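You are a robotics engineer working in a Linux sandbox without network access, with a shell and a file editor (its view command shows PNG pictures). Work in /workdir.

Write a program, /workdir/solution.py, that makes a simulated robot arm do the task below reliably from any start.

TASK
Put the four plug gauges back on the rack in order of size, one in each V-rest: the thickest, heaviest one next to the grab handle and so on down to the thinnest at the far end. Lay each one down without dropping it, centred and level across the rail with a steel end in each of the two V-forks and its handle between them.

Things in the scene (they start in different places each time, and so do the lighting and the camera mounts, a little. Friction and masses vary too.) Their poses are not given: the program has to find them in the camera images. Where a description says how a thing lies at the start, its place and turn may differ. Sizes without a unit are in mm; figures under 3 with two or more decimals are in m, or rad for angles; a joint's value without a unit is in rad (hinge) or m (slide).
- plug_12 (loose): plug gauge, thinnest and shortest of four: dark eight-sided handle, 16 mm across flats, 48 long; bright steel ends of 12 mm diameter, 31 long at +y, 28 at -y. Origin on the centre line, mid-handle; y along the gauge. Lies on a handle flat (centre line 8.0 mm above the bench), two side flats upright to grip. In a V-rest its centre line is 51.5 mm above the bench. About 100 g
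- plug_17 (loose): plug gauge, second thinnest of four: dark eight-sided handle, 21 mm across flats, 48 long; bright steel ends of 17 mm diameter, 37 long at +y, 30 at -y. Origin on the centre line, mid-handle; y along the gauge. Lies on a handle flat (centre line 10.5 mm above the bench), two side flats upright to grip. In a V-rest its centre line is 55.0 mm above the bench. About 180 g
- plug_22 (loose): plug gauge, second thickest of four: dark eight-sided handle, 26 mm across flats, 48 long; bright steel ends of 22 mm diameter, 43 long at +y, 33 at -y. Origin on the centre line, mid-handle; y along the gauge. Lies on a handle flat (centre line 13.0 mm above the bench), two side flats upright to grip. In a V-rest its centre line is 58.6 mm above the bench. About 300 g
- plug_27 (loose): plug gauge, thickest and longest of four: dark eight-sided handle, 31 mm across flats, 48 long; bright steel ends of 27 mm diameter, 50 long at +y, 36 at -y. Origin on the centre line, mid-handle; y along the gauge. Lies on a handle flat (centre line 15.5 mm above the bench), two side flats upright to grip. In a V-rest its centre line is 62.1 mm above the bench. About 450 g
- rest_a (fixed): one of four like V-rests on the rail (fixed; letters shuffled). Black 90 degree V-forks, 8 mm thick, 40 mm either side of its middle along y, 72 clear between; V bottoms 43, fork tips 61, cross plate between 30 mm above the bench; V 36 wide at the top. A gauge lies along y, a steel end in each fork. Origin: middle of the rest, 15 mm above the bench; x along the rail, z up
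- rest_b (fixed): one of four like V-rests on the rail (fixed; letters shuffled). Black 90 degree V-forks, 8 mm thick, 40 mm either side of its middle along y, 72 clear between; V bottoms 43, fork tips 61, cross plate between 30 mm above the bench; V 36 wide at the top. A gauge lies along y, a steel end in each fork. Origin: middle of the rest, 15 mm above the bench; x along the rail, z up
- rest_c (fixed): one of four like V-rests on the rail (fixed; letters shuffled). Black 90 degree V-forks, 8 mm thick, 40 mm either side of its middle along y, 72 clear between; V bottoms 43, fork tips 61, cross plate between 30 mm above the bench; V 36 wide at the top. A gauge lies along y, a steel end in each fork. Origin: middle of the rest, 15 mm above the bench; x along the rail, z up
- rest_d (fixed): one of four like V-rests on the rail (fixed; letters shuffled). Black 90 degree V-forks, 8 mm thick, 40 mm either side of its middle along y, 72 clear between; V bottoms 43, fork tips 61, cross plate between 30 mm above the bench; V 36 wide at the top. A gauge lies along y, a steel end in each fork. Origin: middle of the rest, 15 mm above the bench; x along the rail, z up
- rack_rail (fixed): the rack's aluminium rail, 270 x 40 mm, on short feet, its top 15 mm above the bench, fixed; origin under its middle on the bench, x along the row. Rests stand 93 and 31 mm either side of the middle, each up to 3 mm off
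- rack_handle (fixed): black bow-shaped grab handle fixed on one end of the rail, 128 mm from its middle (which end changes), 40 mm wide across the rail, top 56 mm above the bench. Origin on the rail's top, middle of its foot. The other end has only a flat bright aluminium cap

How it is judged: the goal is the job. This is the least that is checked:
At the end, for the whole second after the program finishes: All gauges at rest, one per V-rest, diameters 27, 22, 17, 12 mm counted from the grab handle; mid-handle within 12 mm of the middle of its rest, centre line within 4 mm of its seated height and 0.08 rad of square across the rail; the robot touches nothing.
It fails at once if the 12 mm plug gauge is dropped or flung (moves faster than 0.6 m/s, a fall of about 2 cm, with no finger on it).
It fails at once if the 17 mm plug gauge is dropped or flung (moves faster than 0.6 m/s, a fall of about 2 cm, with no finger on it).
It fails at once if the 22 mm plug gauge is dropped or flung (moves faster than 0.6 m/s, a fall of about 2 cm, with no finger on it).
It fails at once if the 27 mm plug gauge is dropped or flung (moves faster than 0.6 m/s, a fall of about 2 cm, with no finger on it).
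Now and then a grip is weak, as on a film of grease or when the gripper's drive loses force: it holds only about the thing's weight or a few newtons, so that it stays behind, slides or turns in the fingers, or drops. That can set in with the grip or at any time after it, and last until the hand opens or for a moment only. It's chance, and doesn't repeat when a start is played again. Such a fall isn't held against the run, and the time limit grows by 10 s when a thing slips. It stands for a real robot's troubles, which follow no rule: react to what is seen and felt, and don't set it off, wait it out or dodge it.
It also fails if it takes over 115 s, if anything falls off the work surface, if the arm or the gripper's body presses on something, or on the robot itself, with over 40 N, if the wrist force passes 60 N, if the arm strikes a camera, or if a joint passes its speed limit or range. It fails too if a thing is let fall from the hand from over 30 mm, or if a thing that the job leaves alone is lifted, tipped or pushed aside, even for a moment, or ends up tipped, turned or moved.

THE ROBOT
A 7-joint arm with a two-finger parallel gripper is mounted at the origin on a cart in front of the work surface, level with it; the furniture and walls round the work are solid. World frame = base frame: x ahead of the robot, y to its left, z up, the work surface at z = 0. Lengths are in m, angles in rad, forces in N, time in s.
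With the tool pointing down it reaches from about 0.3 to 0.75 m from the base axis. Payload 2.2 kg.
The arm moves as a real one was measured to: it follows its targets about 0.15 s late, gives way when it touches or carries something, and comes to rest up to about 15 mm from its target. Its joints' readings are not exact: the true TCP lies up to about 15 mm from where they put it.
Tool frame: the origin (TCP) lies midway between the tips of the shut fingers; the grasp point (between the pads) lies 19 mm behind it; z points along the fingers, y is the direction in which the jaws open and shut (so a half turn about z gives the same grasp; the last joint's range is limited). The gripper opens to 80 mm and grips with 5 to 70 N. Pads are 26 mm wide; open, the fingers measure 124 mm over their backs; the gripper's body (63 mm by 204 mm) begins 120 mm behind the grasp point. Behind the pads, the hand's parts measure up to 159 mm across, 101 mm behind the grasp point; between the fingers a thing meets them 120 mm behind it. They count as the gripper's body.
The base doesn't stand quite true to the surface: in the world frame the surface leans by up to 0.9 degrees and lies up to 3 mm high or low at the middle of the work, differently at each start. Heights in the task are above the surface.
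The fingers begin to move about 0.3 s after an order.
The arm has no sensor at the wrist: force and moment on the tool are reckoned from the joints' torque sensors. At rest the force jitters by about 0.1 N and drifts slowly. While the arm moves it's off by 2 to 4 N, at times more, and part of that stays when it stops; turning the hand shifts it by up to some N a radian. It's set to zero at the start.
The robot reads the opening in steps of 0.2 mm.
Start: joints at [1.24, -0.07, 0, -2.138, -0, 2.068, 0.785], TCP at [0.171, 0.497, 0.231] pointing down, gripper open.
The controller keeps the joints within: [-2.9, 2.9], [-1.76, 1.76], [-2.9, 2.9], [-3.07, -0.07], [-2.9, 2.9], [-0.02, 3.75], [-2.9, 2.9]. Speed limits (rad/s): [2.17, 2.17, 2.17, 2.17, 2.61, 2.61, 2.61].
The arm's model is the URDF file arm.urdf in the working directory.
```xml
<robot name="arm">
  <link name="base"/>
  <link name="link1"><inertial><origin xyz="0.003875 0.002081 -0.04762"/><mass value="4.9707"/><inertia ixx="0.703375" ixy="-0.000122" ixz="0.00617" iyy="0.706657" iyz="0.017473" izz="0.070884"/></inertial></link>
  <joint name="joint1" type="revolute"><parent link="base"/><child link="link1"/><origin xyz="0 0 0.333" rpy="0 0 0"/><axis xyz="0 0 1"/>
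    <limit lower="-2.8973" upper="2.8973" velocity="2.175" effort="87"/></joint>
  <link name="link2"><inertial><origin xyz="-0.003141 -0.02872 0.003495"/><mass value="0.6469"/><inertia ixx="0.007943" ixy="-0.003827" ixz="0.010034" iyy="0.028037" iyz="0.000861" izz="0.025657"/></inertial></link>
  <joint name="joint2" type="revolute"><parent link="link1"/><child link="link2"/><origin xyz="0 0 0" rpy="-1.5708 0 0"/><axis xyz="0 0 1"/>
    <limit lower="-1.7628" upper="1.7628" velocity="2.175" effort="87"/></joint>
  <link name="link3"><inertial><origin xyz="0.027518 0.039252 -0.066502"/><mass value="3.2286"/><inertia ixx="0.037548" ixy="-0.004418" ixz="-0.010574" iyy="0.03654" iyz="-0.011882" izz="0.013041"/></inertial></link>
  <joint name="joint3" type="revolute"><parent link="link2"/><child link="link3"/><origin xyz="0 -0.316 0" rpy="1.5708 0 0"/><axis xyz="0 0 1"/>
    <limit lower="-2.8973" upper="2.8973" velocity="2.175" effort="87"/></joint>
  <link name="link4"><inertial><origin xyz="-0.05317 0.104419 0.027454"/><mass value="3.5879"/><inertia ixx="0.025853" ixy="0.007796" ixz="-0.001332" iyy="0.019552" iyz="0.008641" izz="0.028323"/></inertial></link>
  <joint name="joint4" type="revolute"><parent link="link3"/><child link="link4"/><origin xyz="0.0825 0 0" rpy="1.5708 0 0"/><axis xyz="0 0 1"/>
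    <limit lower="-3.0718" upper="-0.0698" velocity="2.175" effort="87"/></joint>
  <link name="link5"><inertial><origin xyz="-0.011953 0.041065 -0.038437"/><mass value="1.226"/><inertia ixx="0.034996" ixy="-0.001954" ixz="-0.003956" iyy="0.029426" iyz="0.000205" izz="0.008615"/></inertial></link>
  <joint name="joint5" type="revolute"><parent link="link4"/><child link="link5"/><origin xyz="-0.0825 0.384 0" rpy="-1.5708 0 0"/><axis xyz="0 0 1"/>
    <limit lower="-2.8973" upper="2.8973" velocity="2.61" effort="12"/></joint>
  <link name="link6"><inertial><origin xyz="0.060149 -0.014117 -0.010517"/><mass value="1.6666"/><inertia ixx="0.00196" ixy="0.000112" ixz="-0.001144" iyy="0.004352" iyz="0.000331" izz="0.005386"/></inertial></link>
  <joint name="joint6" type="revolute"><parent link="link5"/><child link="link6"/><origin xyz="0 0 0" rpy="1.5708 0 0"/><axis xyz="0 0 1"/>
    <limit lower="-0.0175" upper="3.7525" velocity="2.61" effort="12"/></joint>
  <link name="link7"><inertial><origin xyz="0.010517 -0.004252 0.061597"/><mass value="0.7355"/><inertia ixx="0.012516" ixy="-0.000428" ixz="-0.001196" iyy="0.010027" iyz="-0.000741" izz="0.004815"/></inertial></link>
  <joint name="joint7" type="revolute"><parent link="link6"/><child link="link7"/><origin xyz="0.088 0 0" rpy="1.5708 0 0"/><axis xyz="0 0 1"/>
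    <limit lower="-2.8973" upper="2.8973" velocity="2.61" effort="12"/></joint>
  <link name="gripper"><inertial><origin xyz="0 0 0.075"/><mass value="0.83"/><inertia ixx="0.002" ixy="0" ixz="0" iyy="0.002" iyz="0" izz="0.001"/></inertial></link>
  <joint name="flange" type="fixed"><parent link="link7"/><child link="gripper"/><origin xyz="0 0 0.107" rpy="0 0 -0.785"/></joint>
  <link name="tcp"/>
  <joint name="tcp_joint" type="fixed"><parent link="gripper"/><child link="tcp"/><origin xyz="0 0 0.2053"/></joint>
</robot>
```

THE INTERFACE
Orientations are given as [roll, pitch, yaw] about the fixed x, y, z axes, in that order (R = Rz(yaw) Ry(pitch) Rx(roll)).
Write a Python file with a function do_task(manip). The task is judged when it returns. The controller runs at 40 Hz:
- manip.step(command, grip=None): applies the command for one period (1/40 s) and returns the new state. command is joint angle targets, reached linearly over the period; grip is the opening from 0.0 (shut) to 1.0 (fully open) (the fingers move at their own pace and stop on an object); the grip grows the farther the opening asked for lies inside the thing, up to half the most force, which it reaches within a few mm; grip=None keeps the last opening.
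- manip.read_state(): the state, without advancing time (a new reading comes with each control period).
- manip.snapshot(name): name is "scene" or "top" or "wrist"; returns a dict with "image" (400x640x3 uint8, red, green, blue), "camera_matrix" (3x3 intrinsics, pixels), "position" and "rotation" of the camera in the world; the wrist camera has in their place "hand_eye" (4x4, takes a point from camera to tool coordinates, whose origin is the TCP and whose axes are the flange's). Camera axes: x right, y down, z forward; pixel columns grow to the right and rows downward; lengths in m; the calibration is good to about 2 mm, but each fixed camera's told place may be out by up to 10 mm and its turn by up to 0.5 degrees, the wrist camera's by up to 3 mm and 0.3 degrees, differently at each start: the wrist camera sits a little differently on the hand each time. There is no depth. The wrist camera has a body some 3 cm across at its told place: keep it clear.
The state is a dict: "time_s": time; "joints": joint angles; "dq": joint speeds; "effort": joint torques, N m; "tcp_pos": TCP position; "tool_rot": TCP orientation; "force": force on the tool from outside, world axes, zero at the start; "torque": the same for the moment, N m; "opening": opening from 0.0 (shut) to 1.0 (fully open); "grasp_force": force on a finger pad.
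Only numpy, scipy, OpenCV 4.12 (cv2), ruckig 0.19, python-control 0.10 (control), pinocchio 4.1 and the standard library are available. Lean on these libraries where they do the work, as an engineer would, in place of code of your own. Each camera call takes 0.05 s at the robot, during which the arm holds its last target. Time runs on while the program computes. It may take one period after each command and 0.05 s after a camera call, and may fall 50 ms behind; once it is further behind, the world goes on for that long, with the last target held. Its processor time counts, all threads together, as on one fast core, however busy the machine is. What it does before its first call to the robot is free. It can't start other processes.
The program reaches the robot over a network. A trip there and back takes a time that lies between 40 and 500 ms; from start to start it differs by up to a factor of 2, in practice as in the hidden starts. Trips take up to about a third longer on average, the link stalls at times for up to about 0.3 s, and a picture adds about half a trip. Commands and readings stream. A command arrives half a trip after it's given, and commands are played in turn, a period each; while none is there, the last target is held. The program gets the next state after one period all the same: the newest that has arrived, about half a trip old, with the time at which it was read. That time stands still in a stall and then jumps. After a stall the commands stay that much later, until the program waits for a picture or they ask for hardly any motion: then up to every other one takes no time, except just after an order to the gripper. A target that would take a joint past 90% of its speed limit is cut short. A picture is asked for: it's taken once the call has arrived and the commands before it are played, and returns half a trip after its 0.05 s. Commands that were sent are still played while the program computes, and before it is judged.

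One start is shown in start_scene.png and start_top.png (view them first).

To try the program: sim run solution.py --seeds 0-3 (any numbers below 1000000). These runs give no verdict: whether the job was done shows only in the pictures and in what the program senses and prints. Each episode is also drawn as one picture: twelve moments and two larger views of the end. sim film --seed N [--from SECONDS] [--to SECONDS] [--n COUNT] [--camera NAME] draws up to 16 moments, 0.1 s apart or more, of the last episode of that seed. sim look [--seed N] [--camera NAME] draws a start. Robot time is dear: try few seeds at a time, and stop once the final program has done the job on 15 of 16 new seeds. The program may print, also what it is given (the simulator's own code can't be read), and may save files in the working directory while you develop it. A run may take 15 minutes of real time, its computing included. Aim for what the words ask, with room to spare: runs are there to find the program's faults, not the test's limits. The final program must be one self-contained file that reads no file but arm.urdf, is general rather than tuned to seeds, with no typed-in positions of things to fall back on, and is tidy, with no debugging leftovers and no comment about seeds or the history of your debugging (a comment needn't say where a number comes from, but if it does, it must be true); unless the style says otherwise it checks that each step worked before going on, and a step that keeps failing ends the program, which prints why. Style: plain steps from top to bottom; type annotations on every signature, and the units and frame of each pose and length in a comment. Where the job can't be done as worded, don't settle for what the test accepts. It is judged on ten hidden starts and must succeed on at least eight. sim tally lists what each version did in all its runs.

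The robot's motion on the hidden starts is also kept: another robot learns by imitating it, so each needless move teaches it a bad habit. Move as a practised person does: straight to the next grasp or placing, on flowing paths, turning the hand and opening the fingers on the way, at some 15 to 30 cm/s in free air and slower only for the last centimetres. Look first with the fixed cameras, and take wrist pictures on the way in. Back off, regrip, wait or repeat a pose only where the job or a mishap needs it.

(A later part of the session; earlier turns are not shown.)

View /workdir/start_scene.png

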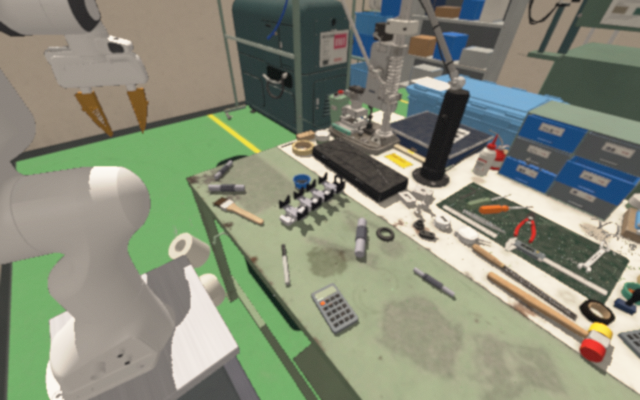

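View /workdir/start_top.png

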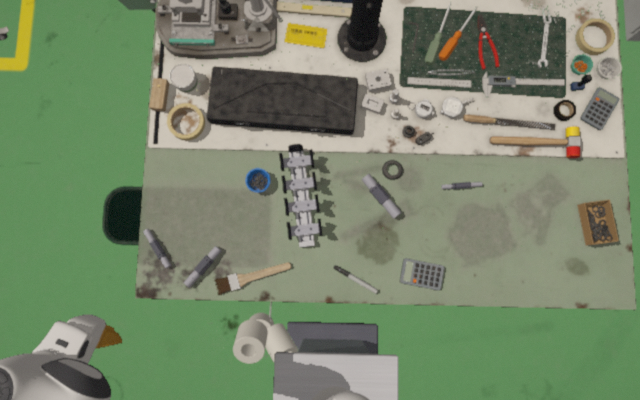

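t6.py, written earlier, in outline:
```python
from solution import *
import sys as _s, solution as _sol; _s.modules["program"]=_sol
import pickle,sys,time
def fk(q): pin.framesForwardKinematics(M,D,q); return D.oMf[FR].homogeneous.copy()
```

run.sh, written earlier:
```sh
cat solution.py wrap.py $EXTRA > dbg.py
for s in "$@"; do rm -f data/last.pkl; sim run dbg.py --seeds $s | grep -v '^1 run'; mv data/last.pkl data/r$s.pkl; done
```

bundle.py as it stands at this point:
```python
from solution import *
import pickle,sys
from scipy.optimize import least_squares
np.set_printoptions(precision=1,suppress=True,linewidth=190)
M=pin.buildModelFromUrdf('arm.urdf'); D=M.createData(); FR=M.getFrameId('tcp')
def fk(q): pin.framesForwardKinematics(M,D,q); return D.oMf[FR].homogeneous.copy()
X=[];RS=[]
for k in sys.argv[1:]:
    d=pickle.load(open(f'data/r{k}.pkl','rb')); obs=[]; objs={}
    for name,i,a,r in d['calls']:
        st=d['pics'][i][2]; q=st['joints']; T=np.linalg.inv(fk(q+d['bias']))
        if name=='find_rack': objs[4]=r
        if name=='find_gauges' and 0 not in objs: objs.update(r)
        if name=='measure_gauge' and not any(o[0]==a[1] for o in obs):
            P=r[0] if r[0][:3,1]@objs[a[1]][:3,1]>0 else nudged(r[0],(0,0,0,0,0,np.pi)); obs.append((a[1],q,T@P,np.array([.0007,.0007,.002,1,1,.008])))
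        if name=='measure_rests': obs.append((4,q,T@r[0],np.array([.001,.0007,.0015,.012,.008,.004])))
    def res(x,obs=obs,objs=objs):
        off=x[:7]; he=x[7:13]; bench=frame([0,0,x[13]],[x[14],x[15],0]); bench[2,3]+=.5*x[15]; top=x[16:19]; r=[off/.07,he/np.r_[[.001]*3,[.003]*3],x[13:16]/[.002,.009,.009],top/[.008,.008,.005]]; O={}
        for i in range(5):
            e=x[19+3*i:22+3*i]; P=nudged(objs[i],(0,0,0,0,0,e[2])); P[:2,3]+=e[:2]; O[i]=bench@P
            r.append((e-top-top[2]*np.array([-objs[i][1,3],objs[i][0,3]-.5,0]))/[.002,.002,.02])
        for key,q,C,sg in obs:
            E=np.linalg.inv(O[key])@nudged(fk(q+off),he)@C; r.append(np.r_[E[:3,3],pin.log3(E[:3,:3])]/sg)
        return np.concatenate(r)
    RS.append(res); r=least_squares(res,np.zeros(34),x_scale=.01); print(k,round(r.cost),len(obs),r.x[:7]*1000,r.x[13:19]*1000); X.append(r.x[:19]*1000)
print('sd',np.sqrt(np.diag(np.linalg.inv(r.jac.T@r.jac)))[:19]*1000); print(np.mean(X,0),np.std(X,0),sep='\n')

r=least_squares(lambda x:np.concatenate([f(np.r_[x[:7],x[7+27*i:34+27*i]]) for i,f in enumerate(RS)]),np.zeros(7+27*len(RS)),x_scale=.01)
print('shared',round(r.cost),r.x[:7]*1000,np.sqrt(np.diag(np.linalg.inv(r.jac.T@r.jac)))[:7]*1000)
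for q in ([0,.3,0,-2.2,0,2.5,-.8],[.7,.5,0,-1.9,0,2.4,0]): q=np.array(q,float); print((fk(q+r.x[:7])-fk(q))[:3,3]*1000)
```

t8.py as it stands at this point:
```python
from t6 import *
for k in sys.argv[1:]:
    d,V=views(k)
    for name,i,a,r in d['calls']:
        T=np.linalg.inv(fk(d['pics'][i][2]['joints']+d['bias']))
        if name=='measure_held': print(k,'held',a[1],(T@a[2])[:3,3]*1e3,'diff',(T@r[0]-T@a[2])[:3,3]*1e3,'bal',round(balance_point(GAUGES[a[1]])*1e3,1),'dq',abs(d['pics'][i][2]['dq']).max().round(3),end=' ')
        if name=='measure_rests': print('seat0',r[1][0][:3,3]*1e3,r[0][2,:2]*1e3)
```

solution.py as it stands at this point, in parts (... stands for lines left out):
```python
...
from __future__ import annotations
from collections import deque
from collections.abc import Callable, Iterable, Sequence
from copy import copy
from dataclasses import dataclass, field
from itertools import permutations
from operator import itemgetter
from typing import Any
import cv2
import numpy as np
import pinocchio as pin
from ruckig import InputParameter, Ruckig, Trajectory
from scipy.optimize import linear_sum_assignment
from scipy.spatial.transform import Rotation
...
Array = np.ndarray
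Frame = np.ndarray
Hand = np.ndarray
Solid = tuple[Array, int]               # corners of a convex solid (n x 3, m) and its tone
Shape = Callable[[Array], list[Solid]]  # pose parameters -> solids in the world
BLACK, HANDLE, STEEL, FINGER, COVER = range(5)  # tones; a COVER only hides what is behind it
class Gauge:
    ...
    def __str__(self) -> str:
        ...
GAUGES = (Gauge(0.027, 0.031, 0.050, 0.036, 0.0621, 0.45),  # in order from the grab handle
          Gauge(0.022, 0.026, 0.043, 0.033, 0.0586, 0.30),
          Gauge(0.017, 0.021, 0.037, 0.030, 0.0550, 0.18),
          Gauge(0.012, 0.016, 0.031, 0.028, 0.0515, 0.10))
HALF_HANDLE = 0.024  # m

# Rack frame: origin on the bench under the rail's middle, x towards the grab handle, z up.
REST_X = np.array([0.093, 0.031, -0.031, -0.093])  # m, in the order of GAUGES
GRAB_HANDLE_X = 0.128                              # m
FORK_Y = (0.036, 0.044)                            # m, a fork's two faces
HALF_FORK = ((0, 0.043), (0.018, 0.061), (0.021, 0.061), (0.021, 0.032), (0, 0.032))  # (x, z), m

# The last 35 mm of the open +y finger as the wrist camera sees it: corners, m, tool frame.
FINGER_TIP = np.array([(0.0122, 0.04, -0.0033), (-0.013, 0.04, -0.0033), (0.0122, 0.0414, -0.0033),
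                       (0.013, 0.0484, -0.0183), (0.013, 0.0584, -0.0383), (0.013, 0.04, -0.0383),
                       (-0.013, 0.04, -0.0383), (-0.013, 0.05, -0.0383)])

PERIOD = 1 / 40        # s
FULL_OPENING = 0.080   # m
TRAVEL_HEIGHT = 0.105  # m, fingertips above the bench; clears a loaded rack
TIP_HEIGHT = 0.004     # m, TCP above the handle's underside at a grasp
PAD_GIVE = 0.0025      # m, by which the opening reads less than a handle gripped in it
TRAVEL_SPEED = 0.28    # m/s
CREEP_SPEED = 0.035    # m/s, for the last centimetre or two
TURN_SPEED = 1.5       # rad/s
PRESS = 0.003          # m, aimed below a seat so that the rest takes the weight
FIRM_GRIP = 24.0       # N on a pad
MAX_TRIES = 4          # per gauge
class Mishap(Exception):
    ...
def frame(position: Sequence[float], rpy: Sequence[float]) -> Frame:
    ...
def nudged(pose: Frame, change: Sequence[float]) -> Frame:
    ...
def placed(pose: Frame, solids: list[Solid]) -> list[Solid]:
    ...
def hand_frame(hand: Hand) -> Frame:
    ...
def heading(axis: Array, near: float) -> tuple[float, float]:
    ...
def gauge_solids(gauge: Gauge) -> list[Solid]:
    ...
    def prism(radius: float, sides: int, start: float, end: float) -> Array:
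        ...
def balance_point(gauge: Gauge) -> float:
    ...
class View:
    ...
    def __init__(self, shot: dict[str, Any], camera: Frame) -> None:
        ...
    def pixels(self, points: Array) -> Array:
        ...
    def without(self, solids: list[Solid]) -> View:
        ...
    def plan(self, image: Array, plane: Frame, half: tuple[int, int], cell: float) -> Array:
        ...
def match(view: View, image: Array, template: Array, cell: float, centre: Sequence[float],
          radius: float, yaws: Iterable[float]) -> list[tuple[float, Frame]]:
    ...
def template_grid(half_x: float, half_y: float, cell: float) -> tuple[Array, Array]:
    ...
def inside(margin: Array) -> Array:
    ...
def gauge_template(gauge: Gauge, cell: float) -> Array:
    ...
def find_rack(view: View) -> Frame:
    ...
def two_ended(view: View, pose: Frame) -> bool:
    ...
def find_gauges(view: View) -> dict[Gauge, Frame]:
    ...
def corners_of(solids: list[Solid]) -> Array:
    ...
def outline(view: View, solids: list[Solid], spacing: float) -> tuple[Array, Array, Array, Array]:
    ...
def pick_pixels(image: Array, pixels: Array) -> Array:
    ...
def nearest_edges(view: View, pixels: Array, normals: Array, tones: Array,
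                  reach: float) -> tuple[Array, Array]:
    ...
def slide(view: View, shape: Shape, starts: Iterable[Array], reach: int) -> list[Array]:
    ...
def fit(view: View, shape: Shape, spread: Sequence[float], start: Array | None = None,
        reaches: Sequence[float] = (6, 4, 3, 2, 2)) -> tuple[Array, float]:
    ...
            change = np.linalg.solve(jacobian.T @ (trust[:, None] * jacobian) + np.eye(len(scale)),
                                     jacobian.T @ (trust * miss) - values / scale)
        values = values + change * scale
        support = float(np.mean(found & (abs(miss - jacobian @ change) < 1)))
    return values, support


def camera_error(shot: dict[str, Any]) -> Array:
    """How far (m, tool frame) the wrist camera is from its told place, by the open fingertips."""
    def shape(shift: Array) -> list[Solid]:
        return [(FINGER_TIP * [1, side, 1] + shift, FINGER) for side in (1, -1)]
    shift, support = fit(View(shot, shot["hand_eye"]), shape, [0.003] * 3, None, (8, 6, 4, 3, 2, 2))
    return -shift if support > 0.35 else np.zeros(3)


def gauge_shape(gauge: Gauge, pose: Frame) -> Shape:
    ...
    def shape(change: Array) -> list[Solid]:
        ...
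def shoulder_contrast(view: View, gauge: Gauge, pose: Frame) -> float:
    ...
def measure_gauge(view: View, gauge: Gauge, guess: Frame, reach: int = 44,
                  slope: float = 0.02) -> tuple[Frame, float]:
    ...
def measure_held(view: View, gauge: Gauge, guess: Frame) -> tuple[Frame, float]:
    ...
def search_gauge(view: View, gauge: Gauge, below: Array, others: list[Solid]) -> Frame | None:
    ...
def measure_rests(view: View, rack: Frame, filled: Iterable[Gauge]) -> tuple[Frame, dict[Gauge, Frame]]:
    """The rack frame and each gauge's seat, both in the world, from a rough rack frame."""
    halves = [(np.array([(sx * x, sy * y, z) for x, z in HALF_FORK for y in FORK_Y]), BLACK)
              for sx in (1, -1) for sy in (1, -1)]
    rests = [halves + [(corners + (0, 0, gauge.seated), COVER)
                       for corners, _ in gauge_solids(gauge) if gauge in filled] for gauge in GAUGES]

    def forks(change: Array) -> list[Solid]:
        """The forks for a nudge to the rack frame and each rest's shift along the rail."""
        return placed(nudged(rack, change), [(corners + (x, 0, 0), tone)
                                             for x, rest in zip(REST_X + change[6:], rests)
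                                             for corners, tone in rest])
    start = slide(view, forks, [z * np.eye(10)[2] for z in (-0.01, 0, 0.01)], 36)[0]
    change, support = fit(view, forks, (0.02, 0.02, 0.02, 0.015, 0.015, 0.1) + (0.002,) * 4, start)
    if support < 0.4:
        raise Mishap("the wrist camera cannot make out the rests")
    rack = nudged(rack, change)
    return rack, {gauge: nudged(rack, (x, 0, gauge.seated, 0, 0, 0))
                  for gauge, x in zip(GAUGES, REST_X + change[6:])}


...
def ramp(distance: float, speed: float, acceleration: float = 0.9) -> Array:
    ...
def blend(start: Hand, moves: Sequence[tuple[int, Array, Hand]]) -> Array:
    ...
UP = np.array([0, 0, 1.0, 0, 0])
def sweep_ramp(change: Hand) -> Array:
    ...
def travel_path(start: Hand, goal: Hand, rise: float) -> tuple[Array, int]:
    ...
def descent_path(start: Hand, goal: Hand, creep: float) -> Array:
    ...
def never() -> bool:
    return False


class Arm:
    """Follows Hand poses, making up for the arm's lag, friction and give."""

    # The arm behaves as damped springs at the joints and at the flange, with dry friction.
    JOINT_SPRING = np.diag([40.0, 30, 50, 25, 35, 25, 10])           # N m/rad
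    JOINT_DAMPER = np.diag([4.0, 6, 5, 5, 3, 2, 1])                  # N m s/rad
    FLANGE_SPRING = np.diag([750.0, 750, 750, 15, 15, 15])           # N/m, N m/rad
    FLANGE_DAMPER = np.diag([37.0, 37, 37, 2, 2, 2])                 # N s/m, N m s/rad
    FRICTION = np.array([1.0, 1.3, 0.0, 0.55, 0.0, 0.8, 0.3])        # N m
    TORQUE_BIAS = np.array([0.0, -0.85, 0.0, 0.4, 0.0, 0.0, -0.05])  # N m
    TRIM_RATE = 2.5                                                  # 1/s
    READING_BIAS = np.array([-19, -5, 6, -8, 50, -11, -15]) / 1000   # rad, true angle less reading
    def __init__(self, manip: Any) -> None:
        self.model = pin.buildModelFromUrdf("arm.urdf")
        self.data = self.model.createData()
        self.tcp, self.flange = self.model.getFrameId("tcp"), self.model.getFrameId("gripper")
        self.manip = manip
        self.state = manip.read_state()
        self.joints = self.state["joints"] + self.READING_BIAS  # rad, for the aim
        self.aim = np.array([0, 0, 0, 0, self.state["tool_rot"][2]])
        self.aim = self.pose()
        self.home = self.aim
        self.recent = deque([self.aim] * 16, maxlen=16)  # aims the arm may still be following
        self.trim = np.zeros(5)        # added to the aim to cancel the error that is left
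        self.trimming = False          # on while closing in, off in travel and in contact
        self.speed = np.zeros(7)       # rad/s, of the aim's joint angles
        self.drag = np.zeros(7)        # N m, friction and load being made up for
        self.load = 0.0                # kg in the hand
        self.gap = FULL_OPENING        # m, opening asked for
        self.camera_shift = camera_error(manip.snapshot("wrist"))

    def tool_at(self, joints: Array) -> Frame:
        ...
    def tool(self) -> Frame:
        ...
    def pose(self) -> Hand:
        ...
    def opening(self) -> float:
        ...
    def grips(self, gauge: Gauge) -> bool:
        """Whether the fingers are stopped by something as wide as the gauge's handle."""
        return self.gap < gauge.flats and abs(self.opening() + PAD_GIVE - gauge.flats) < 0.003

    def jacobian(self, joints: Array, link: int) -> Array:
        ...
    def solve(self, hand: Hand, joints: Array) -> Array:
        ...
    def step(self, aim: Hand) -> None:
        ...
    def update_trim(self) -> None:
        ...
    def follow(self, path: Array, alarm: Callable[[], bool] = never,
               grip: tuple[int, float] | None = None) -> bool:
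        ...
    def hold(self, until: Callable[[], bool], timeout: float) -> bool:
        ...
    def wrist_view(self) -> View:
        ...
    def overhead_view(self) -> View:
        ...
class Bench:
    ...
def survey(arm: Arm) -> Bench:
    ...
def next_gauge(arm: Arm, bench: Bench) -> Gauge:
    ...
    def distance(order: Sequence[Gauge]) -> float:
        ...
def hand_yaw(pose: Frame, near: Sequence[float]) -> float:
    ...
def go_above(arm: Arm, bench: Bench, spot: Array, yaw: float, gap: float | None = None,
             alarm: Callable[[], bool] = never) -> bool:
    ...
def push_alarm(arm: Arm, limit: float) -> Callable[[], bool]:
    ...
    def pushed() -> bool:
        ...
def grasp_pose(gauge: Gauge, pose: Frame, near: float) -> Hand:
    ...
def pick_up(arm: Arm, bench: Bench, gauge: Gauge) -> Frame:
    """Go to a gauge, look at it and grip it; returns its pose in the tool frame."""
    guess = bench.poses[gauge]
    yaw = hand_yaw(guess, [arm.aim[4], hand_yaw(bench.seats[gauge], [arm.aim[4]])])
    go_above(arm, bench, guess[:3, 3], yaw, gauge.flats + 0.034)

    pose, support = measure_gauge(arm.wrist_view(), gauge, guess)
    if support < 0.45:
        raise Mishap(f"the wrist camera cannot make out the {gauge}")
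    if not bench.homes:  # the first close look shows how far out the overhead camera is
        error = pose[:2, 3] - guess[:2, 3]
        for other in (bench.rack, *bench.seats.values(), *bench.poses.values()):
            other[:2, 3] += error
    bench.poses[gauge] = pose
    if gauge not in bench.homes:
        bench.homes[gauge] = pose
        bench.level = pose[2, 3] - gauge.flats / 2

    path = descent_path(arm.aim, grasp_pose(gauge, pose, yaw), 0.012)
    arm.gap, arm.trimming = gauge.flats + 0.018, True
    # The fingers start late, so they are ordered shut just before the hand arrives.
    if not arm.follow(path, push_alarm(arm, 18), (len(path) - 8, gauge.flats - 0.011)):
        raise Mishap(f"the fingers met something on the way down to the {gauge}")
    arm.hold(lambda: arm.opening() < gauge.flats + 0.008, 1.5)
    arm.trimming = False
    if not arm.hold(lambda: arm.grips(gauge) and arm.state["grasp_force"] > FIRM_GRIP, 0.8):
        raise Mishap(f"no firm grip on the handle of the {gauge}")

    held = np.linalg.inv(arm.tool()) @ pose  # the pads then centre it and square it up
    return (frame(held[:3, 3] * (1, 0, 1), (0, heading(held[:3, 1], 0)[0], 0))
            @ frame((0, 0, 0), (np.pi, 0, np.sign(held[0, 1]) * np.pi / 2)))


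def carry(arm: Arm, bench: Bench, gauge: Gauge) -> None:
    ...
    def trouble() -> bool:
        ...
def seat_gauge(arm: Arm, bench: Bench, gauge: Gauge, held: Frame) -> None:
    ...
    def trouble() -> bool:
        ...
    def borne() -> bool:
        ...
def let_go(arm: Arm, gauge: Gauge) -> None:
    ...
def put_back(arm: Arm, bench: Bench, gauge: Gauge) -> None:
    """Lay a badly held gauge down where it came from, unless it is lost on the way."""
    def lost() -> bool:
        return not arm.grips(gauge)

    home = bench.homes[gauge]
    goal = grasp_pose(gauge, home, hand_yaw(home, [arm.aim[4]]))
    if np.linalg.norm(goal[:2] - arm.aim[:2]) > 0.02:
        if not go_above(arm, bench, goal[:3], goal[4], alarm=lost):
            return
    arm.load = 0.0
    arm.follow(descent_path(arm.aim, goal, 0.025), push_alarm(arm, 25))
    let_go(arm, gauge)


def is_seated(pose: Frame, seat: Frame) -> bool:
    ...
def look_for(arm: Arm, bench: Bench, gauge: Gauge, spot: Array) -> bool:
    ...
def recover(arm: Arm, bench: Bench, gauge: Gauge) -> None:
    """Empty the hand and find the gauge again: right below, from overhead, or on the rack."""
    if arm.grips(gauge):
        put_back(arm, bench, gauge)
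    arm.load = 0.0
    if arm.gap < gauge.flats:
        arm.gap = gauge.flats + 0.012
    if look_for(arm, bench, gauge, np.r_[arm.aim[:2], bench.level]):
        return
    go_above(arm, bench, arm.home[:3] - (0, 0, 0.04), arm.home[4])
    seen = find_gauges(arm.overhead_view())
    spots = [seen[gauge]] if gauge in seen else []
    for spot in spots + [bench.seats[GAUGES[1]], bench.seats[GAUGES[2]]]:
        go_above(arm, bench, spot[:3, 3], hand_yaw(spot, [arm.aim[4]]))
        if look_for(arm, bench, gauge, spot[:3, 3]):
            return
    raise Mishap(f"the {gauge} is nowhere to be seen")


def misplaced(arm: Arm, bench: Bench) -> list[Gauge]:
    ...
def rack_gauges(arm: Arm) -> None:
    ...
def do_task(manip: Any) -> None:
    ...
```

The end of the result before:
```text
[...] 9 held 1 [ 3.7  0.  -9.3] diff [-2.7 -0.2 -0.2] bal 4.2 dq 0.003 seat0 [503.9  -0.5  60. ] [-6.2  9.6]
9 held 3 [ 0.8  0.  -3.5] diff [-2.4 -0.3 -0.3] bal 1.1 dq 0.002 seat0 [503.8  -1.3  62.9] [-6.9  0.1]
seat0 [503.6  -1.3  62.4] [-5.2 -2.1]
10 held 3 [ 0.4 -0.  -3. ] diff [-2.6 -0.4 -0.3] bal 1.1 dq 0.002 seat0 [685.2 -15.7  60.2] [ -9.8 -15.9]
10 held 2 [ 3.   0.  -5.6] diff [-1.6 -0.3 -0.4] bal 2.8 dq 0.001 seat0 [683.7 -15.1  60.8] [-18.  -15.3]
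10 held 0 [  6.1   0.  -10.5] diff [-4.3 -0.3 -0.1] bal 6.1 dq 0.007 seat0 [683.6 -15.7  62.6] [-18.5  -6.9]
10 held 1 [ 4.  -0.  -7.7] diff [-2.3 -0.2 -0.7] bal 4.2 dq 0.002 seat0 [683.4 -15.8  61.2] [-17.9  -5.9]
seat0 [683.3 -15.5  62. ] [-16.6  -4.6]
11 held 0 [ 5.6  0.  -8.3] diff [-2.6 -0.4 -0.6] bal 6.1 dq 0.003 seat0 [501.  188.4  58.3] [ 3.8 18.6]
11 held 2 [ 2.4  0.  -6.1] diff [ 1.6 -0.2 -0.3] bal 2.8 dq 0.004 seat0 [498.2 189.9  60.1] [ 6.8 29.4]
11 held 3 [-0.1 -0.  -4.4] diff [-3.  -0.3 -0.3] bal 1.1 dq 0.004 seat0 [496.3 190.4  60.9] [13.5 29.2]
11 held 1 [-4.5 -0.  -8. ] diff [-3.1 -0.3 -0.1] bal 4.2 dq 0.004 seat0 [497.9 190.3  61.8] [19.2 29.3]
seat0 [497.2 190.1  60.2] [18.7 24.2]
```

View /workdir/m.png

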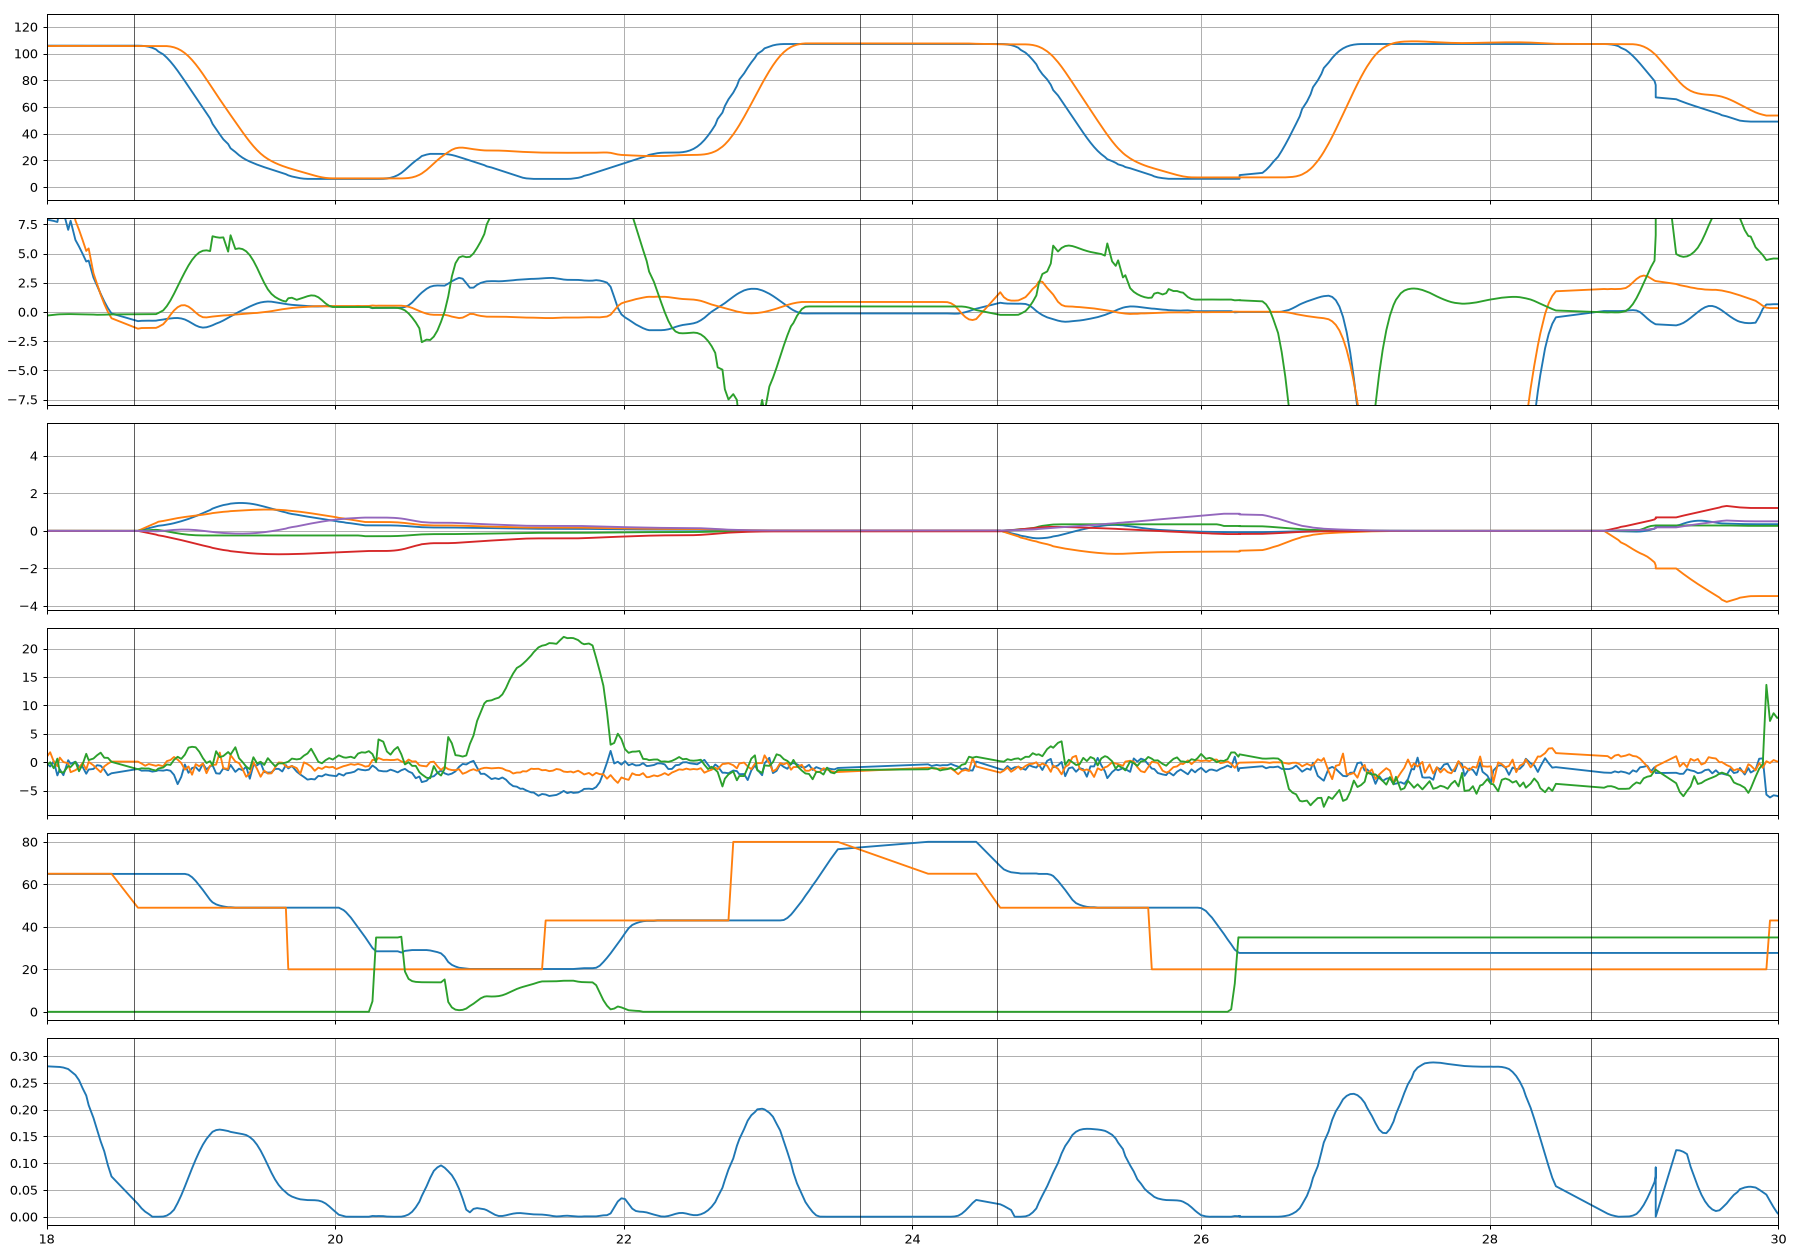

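```bash
cd /workdir; cat > t8.py <<'E'
from t6 import *
for k in sys.argv[1:]:
    d,V=views(k)
    for name,i,a,r in d['calls']:
        q=d['pics'][i][2]['joints']; T=np.linalg.inv(fk(q+d['bias']))
        if name=='measure_gauge': qq=q
        if name=='measure_held': print(k,a[1],'yaw-radial',round(np.degrees(.785-qq[6])),'diff',(T@r[0]-T@a[2])[:3,3]*1e3,'q3,q5 pick',qq[[2,4]]*1e3,'place',q[[2,4]]*1e3,end=' ')
        if name=='measure_rests': print('normal',r[0][:2,2]*1e3)
E
python t8.py 0 1 2 3 4 5 7 8 9 10 11; sed -i '1a import sys as _s, solution as _sol; _s.modules["program"]=_sol' bundle.py; python bundle.py 7 8 9 10 11
```

```text
0 0 yaw-radial -31 diff [-2.5 -0.2  0.3] q3,q5 pick [-1.1  0. ] place [-1.7 -0.2] normal [ 0.7 24.8]
0 3 yaw-radial 108 diff [ 3.1 -0.3  0.2] q3,q5 pick [ -1.4 -18.9] place [-1.5  0.2] normal [ 4.5 36.4]
0 2 yaw-radial 132 diff [ 3.  -0.3  0.4] q3,q5 pick [ -2.2 -11.5] place [-3.  -7.7] normal [-1.8 36. ]
0 1 yaw-radial 128 diff [ 3.5 -0.2  0.1] q3,q5 pick [ -3. -10.] place [-2.2 -7.8] normal [ 3.3 27.9]
1 2 yaw-radial 105 diff [ 3.3 -0.2  0.4] q3,q5 pick [-0.6  0. ] place [-2. -0.] normal [-17.5  41.5]
1 3 yaw-radial 132 diff [ 0.1 -0.2  0.3] q3,q5 pick [ -2.3 -19.1] place [-0.6 -6.7] normal [-30.6  55. ]
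1 0 yaw-radial 96 diff [ 2.7  0.1 -1.2] q3,q5 pick [ -2.6 -19.6] place [-0.7  4.3] normal [-37.8  48.3]
1 1 yaw-radial 78 diff [ 2.7 -0.1 -0.6] q3,q5 pick [ -0.3 -20.4] place [-1.4  7. ] normal [-38.   41.6]
2 0 yaw-radial 46 diff [ 1.6 -0.1 -0.4] q3,q5 pick [-1.4  0. ] place [-1.6 -0. ] normal [-1.2 30.3]
2 2 yaw-radial 65 diff [ 2.8 -0.1 -0.9] q3,q5 pick [ -1.1 -21.4] place [-2.1  1. ] normal [-14.8  33.9]
2 3 yaw-radial 134 diff [ 3.1 -0.   1.2] q3,q5 pick [ -3.2 -19.2] place [ -3.2 -10.2] normal [-12.7  33.7]
2 1 yaw-radial 119 diff [ 3.5 -0.1 -1.1] q3,q5 pick [ -1.8 -10.2] place [-0.9 -1.3] normal [-12.6  25. ]
3 3 yaw-radial 89 diff [ 2.3 -0.1 -0.6] q3,q5 pick [-0.7  0. ] place [-2.2  0. ] normal [-28.2  44.6]
3 2 yaw-radial 158 diff [ 2.  -0.1  0.2] q3,q5 pick [ -2.7 -18.8] place [  0.1 -15.2] normal [-11.6  40.7]
3 1 yaw-radial 15 diff [-0.  -0.1 -0.8] q3,q5 pick [  0.1 -21.1] place [ -0.7 -18.6] normal [-36.8  28.3]
3 0 yaw-radial 149 diff [ 2.7 -0.2 -0. ] q3,q5 pick [ -1.1 -18. ] place [ -0.1 -12.2] normal [-26.8  26.4]
4 3 yaw-radial 59 diff [ 1.4 -0.3  0.7] q3,q5 pick [-1.4  0. ] place [-2.3  0. ] normal [ 4.2 55.2]
4 1 yaw-radial 132 diff [ 4.1 -0.2 -1.3] q3,q5 pick [ -2.6 -18.1] place [-1. -7.] normal [ 9.7 60.5]
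4 0 yaw-radial 85 diff [ 2.7 -0.4 -1.7] q3,q5 pick [ -2.6 -11.9] place [-0.7  4.5] normal [ 3.8 60.2]
4 2 yaw-radial 68 diff [ 2.8 -0.3 -0.7] q3,q5 pick [  0.3 -12. ] place [-1.4  0.2] normal [ 3.2 56.2]
5 0 yaw-radial 1 diff [-1.7 -0.1 -0.3] q3,q5 pick [-1.3  0. ] place [-3.  -0.1] normal [ 2.1 33.1]
5 1 yaw-radial 30 diff [0.1 0.  0.4] q3,q5 pick [ -3.5 -21.9] place [ -0.8 -12.2] normal [ 6.2 30.8]
5 2 yaw-radial -29 diff [-2.5 -0.   0.2] q3,q5 pick [ -1.2 -17.3] place [  0.7 -14.2] normal [-19.2  30.6]
5 3 yaw-radial 69 diff [ 1.8 -0.1 -0.5] q3,q5 pick [ -1.9 -16. ] place [-1.1  2.4] normal [-11.5  28.8]
7 2 yaw-radial 92 diff [-2.5 -0.2 -2.3] q3,q5 pick [ -2.1 -45.7] place [ -2.8 -55.3] normal [19.4 -9.4]
7 3 yaw-radial -17 diff [ 1.3 -0.1 -0.9] q3,q5 pick [ -2.6 -55.3] place [ -2.8 -55.3] normal [5.6 1.9]
7 1 yaw-radial 122 diff [-2.5 -0.2 -1.2] q3,q5 pick [ -2.9 -52.6] place [ -2.8 -52.6] normal [-11.7 -10.4]
7 0 yaw-radial 68 diff [-3.1 -0.1 -1.7] q3,q5 pick [ -3.2 -52.6] place [ -1.7 -52.6] normal [-26.9 -17.3]
8 0 yaw-radial 57 diff [-2.3 -0.2 -1.3] q3,q5 pick [  0.7 -41.9] place [ -1.7 -54. ] normal [-0.9 23.4]
8 1 yaw-radial 124 diff [-2.8 -0.   0.1] q3,q5 pick [ -2.8 -70.4] place [  0.1 -52.7] normal [-2.1 24.3]
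8 2 yaw-radial 76 diff [-2.8 -0.2  2. ] q3,q5 pick [ -0.9 -71.3] place [ -1.5 -56.4] normal [-2.  18.1]
8 3 yaw-radial 104 diff [-2.1  0.  -1.9] q3,q5 pick [ -2.5 -65.7] place [ -0.8 -47.6] normal [-1.1 12.5]
normal [-2.3  3.6]
9 2 yaw-radial 27 diff [-1.6 -0.3 -1. ] q3,q5 pick [ -1.8 -38.5] place [ -2.8 -45.4] normal [-8.7  2. ]
9 0 yaw-radial 101 diff [-3.4 -0.4 -0.4] q3,q5 pick [ -3.2 -45.4] place [ -0.6 -62.6] normal [-5.7 12.2]
9 1 yaw-radial 129 diff [-2.7 -0.2 -0.2] q3,q5 pick [ -1.9 -64.8] place [ -0.8 -55.7] normal [-8.5  7.6]
9 3 yaw-radial 38 diff [-2.4 -0.3 -0.3] q3,q5 pick [ -0.1 -42.1] place [ -1.9 -42.1] normal [-6.6 -1.8]
normal [-4.4 -3.5]
10 3 yaw-radial 63 diff [-2.6 -0.4 -0.3] q3,q5 pick [ -3.  -41.1] place [ -3.6 -44. ] normal [14.7 11.5]
10 2 yaw-radial 39 diff [-1.6 -0.3 -0.4] q3,q5 pick [ -2.  -73.6] place [ -1.7 -60.7] normal [22.2  8.2]
10 0 yaw-radial 108 diff [-4.3 -0.3 -0.1] q3,q5 pick [ -2.3 -45.1] place [ -2.3 -45.1] normal [19.7  0.2]
10 1 yaw-radial 134 diff [-2.3 -0.2 -0.7] q3,q5 pick [ -2.5 -55.6] place [ -1.1 -51. ] normal [18.8 -0.6]
normal [17.2 -1.4]
11 0 yaw-radial 106 diff [-2.6 -0.4 -0.6] q3,q5 pick [ -1.4 -44.5] place [ -1.5 -53.7] normal [11.9 14.7]
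11 2 yaw-radial -20 diff [ 1.6 -0.2 -0.3] q3,q5 pick [ -0.1 -53.7] place [ -0.8 -53.7] normal [19.5 23. ]
11 3 yaw-radial 123 diff [-3.  -0.3 -0.3] q3,q5 pick [ -2.9 -70.4] place [ -2.1 -55.7] normal [25.4 19.7]
11 1 yaw-radial 117 diff [-3.1 -0.3 -0.1] q3,q5 pick [ -3.2 -69.7] place [ -0.7 -47.8] normal [30.5 17.2]
normal [27.8 12.9]
7 22 8 [-12.2   2.1  12.9   1.1  36.1 -18.   -5.5] [-1.2  6.2 -2.1 -0.6  1.3 -0.2]
8 7 9 [-27.6  -6.9  12.9 -11.5  59.8  -5.1 -33.4] [-0.5 -3.5 -2.4  1.4  1.7 -0.2]
9 28 9 [-21.    3.3  10.8   2.6  39.4 -16.5  -9.1] [-0.8 -6.  -2.6 -6.  -5.1  1.1]
10 10 9 [-12.9  -7.9  -1.6 -22.   58.4   9.8 -20.2] [-0.4  4.1  7.5  2.4 -5.9  1.2]
11 38 9 [-31.2 -25.7  23.2 -41.1  52.   20.8 -26.5] [-0.6 -2.7  3.6  9.7  3.8 -0.6]
sd [20.4  9.5 19.9 13.2 10.7 12.1 11.5  0.8  0.8  1.   2.9  2.9  3.   1.9  3.6  6.7  2.4  3.2  4.8]
[-21.   -7.   11.6 -14.2  49.2  -1.8 -18.9   0.7  -0.   -0.2  -0.4   1.5  -0.   -0.7  -0.4   0.8   1.4  -0.8   0.3]
[ 7.6 10.4  7.9 16.2  9.7 15.1 10.4  0.9  0.3  0.1  0.5  0.7  0.   0.3  4.7  4.1  5.1  3.9  0.7]
shared 116 [-18.6  -6.8   9.  -14.   49.9  -1.8 -17.6] [7.3 3.7 6.6 5.  4.3 4.9 4.8]
[-6.4  1.1 -1.6]
[-5.7 -2.3 -1.4]
```

```bash
cd /workdir; cat > bundle2.py <<'E'
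from t6 import *
from scipy.optimize import least_squares
RS=[]
for k in sys.argv[1:]:
    d=pickle.load(open(f'data/r{k}.pkl','rb')); obs=[]; objs={}; L=d['log']
    for name,i,a,r in d['calls']:
        q=d['pics'][i][2]['joints']; T=np.linalg.inv(fk(q+d['bias']))
        if name=='find_rack': objs[4]=r.copy()
        if name=='find_gauges' and 0 not in objs: objs.update(r)
        if name=='measure_gauge' and sum(o[0]==a[1] for o in obs)==0:
            flip=r[0][:3,1]@objs[a[1]][:3,1]<0; F=lambda P:nudged(P,(0,0,0,0,0,np.pi*flip)); obs.append((a[1],q,T@F(r[0]),np.array([.0007,.0007,.002,1,1,.008]))); i0=d['pics'][i][3]; ip=i
        if name=='measure_held' and i==ip+1:
            j=next(j for j in range(i0,len(L)) if L[j]['st']['opening']*.08<GAUGES[a[1]].flats+.008); obs.append((a[1],L[j]['st']['joints'],T@F(r[0]),np.array([.003,.0006,.003,1,1,1])))
        if name=='measure_rests': obs.append((4,q,T@r[0],np.array([.001,.0007,.0015,1,1,.004])))
    def res(x,obs=obs,objs=objs):
        off=x[:7]; he=x[7:13]; bench=frame([0,0,x[13]],[x[14],x[15],0]); bench[2,3]+=.5*x[15]; top=x[16:19]; r=[off/.1,he/np.r_[[.001]*3,[.003]*3],x[13:16]/[.002,.009,.009],top/[.008,.008,.005]]; O={}
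        for i in range(5):
            e=x[19+3*i:22+3*i]; P=nudged(objs[i],(0,0,0,0,0,e[2])); P[:2,3]+=e[:2]; O[i]=bench@P
            r.append((e-top-top[2]*np.array([-objs[i][1,3],objs[i][0,3]-.5,0]))/[*[.002 if i<4 else .015]*2,.02])
        for key,q,C,sg in obs:
            E=np.linalg.inv(O[key])@nudged(fk(q+off),he)@C; r.append(np.r_[E[:3,3],pin.log3(E[:3,:3])]/sg)
        return np.concatenate(r)
    r=least_squares(res,np.zeros(34),x_scale=.01); print(k,round(r.cost),len(obs),r.x[:7]*1000,r.x[13:19]*1000); RS.append(res)
print('sd',np.sqrt(np.diag(np.linalg.inv(r.jac.T@r.jac)))[:7]*1000)
r=least_squares(lambda x:np.concatenate([f(np.r_[x[:7],x[7+27*i:34+27*i]]) for i,f in enumerate(RS)]),np.zeros(7+27*len(RS)),x_scale=.01,max_nfev=8)
print('shared',round(r.cost),r.x[:7]*1000,np.sqrt(np.diag(np.linalg.inv(r.jac.T@r.jac)))[:7]*1000)
E
python bundle2.py 0 1 2 3 4 5 7 8 9 10 11
```

```text
0 6 12 [ -6.2   8.9   2.2   8.5  21.  -20.1  24.1] [-0.8  6.9  4.7 -4.1 -4.2  0.8]
1 14 12 [ 15.6  -2.2  -8.5 -10.7  21.9  -3.2  26.3] [ -2.2  -1.    9.5   8.8 -11.2   2.2]
2 11 12 [-11.9  -3.4   9.7  -1.6  25.2  -8.    8.1] [-0.6 10.9  0.1 -2.8 -6.1  1.2]
3 19 12 [ -6.9  -5.5   8.6  -7.3  21.7 -13.3   7.7] [-2.9  2.5 -4.8 -0.8  8.5 -1.7]
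4 11 12 [  0.5  -6.6  -4.7 -11.4  26.6 -10.5  14.1] [-1.1 -0.5  3.   7.9 -6.4  1.3]
5 9 12 [-11.  -11.7   3.6 -13.1  19.2 -11.9  12.8] [-1.4 10.9  3.8  1.8 -7.   1.4]
7 11 12 [ -2.3   0.1   7.   -2.7  29.8 -13.1   3.5] [-1.4  9.3 -3.5 -1.5  1.9 -0.4]
8 6 13 [-14.7  -4.5  11.5  -8.5  30.5  -6.1  -2. ] [-0.3 -2.9  2.   2.2  1.1 -0.2]
9 7 13 [-17.5  -0.8  14.   -3.6  27.3  -7.7   3.5] [-0.1 -5.4  1.6 -7.  -6.6  1.3]
10 7 12 [ 6.2 -1.3 -6.3 -8.4 26.5 -7.5 16.3] [ 0.1  5.4  8.6  0.6 -6.2  1.2]
11 10 13 [  0.2 -19.6   5.1 -29.   27.7   0.3   4.8] [-0.6 -2.7  4.8 10.1  3.6 -0.7]
sd [15.9  8.9 13.2 11.5  5.4 10.4  9.1]
shared 131 [-2.9 -3.9  2.4 -7.6 25.5 -9.4 11.5] [5.3 2.3 4.3 2.9 1.6 2.6 3.1]
```

```bash
cd /workdir; sed -i 's/np.array(\[-19, -5, 6, -8, 50, -11, -15\]) \/ 1000   /np.array([-3, -4, 2, -7, 25, -9, 11]) \/ 1000      /' solution.py; cat > t9.py <<'E'
from t6 import *
import solution as S
data=[]
for k in (0,1,2,3,4,5,7,8,9,10,11):
    d=pickle.load(open(f'data/r{k}.pkl','rb')); sh=[c for c in d['calls'] if c[0]=='camera_error'][0][3]-np.array([0,0,.0033*(k<8)]); done=[]
    for name,i,a,r in d['calls']:
        q=d['pics'][i][2]['joints']; C=fk(q+Arm.READING_BIAS)@np.linalg.inv(fk(q+d['bias']))
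        if name=='measure_held': g=GAUGES[a[1]]; hp=C@r[0]
        if name=='measure_rests' and g not in done:
            v=View(d['pics'][i][1],fk(q+Arm.READING_BIAS)@frame(sh,(0,0,0))@d['pics'][i][1]['hand_eye']).without(placed(hp,gauge_solids(g)))
            R=C@r[0]; data.append((k,v,frame(R[:3,3],(0,0,np.arctan2(R[1,0],R[0,0]))),list(done))); done.append(g)
p0=np.array([.043,.018,.061,.021,.061,.021,.032,.032,.036,.044])
def mk(rack,filled,p0):
    def forks(c):
        p=p0+c[10:]; prof=((0,p[0]),(p[1],p[2]),(p[3],p[4]),(p[5],p[6]),(0,p[7]))
        h=[(np.array([(sx*x,sy*y,z) for x,z in prof for y in p[8:]]),BLACK) for sx in (1,-1) for sy in (1,-1)]
        return placed(nudged(rack,c),[(co+(x,0,0),t) for x,g in zip(REST_X+c[6:10],GAUGES) for co,t in h+[(co+(0,0,g.seated),COVER) for co,_ in gauge_solids(g) if g in filled]])
    return forks
for it in range(4):
    out=[];P=[]
    for k,v,rack,f in data:
        c,s=fit(v,mk(rack,f,p0),(.02,.02,.02,.1,.1,.1)+(.002,)*4+(1e-7,)*10); out.append([*nudged(rack,c)[:2,2]*1e3,s*100,c[2]*1e3])
        c,s=fit(v,mk(rack,f,p0),(.02,.02,.02,.006,.01,.1)+(.002,)*4+(.002,1e-7,.002,.002,.002,.002,.003,.003,1e-7,1e-7),c,(3,2,2)); P.append(c[10:])
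    print(p0*1e3,np.mean(out,0),np.std(out,0)); p0=p0+np.mean(P,0)
E
python t9.py
```

```text
[43. 18. 61. 21. 61. 21. 32. 32. 36. 44.] [ 2.4 24.9 71.5  2.2] [19.2 13.   7.9  1.6]
[42.5 18.  60.3 20.6 61.1 21.1 32.7 33.9 36.  44. ] [-0.3 15.8 72.9  2.3] [16.8 13.2  7.   1.7]
[42.1 18.  60.  20.5 61.3 21.1 33.  34.6 36.  44. ] [-0.5 11.1 72.3  2.3] [15.8 13.6  6.7  1.7]
[41.8 18.  59.9 20.5 61.6 21.  33.2 34.8 36.  44. ] [-0.3  9.5 71.6  2.2] [14.9 14.   6.9  1.6]
```

```bash
cd /workdir; python - <<'E'
s=open('solution.py').read()
def rep(a,b):
    global s
    assert a in s,a
    s=s.replace(a,b)
rep("HALF_FORK = ((0, 0.043), (0.018, 0.061), (0.021, 0.061), (0.021, 0.032), (0, 0.032))  # (x, z), m",
"HALF_FORK = ((0, 0.0425), (0.018, 0.0603), (0.0206, 0.061),  # (x, z), m, outline of half a fork\n             (0.021, 0.033), (0, 0.034))")
rep("(0.02, 0.02, 0.02, 0.015, 0.015, 0.1) + (0.002,) * 4","(0.02, 0.02, 0.02, 0.005, 0.012, 0.1) + (0.002,) * 4")
rep('''        """Whether the fingers are stopped by something as wide as the gauge's handle."""
        return self.gap < gauge.flats and abs(self.opening() + PAD_GIVE - gauge.flats) < 0.003''','''        """Whether the fingers are ordered shut and the gauge is keeping them apart."""
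        return self.gap < gauge.flats and self.opening() > self.gap + 0.003''')
rep('''    if not arm.hold(lambda: arm.grips(gauge) and arm.state["grasp_force"] > FIRM_GRIP, 0.8):
''','''    firm = arm.hold(lambda: arm.state["grasp_force"] > FIRM_GRIP, 0.8)
    if not firm or abs(arm.opening() + PAD_GIVE - gauge.flats) > 0.0035:
''')
rep('''    arm.load = 0.0
    arm.follow(descent_path(arm.aim, goal, 0.025), push_alarm(arm, 25))
    let_go(arm, gauge)
''','''    pushed = push_alarm(arm, 15)
    arm.follow(descent_path(arm.aim, goal, 0.02), lambda: lost() or pushed())
    let_go(arm, gauge)
''')
open('solution.py','w').write(s)
E
cat > extra.py <<'E'

_ost=_M.step; _drop=dict(n=0,until=-1,done=set())
def _st(s,c,g=None):
    a=_A[0]
    if a.load>0 and _B and a.aim[2]>.09:
        b,gauge=_B; d=np.linalg.norm(a.aim[:2]-b.seats[gauge][:2,3]); lim=DROPS[len(b.done)]
        if lim and gauge not in _drop['done'] and d<lim: _drop['done'].add(gauge); _drop['until']=len(s.log)+6; print('DROP',gauge,round(a.state['time_s'],1))
    return _ost(s,c,(_B[1].flats+.003)/.08 if len(s.log)<_drop['until'] else g)
_M.step=_st; _B=[]; _oc=carry
def carry(arm,bench,gauge): _B[:]=[bench,gauge]; _oc(arm,bench,gauge)
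DROPS=[.25,None,.13,.01]
E
EXTRA=extra.py bash run.sh 12
```

```text
seed 12: ran (53.56 s, 2.07 s of it while the program computed)
  peaks (forces smoothed over 0.04 s; joint_speed as a share of its limit): {'wrist_N': 9.59, 'joint_speed': 0.8}
  printed:
    DROP 12 mm gauge 5.6
    Recovering: the 12 mm gauge slipped or caught on something.
    12 mm gauge: support 0.58 turn -0.018 touch-down [-0.9 -0.7  2.3  6.  -2.4] aim -3.0
    17 mm gauge: support 0.62 turn -0.019 touch-down [-0.8 -0.2  1.4  3.3 -3.2] aim -3.0
    DROP 27 mm gauge 27.4
    Recovering: the 27 mm gauge slipped or caught on something.
    Recovering: no firm grip on the handle of the 27 mm gauge.
    27 mm gauge: support 0.57 turn -0.033 touch-down [-1.2 -1.8  0.   7.8  2.5] aim -3.0
    DROP 22 mm gauge 49.1
    Recovering: the 22 mm gauge has slipped in the fingers.
    27 mm gauge 0.58 [ 0.9  2.2 -0.5]
    22 mm gauge 0.68 [-0.1 -3.4  0. ]
    17 mm gauge 0.65 [-0.6  0.8  0.2]
    12 mm gauge 0.61 [-2.4  1.5 -0.2]
    All four gauges are in their rests.
seed 12 drawn, picture: /workdir/pics/film_35_12.png
```

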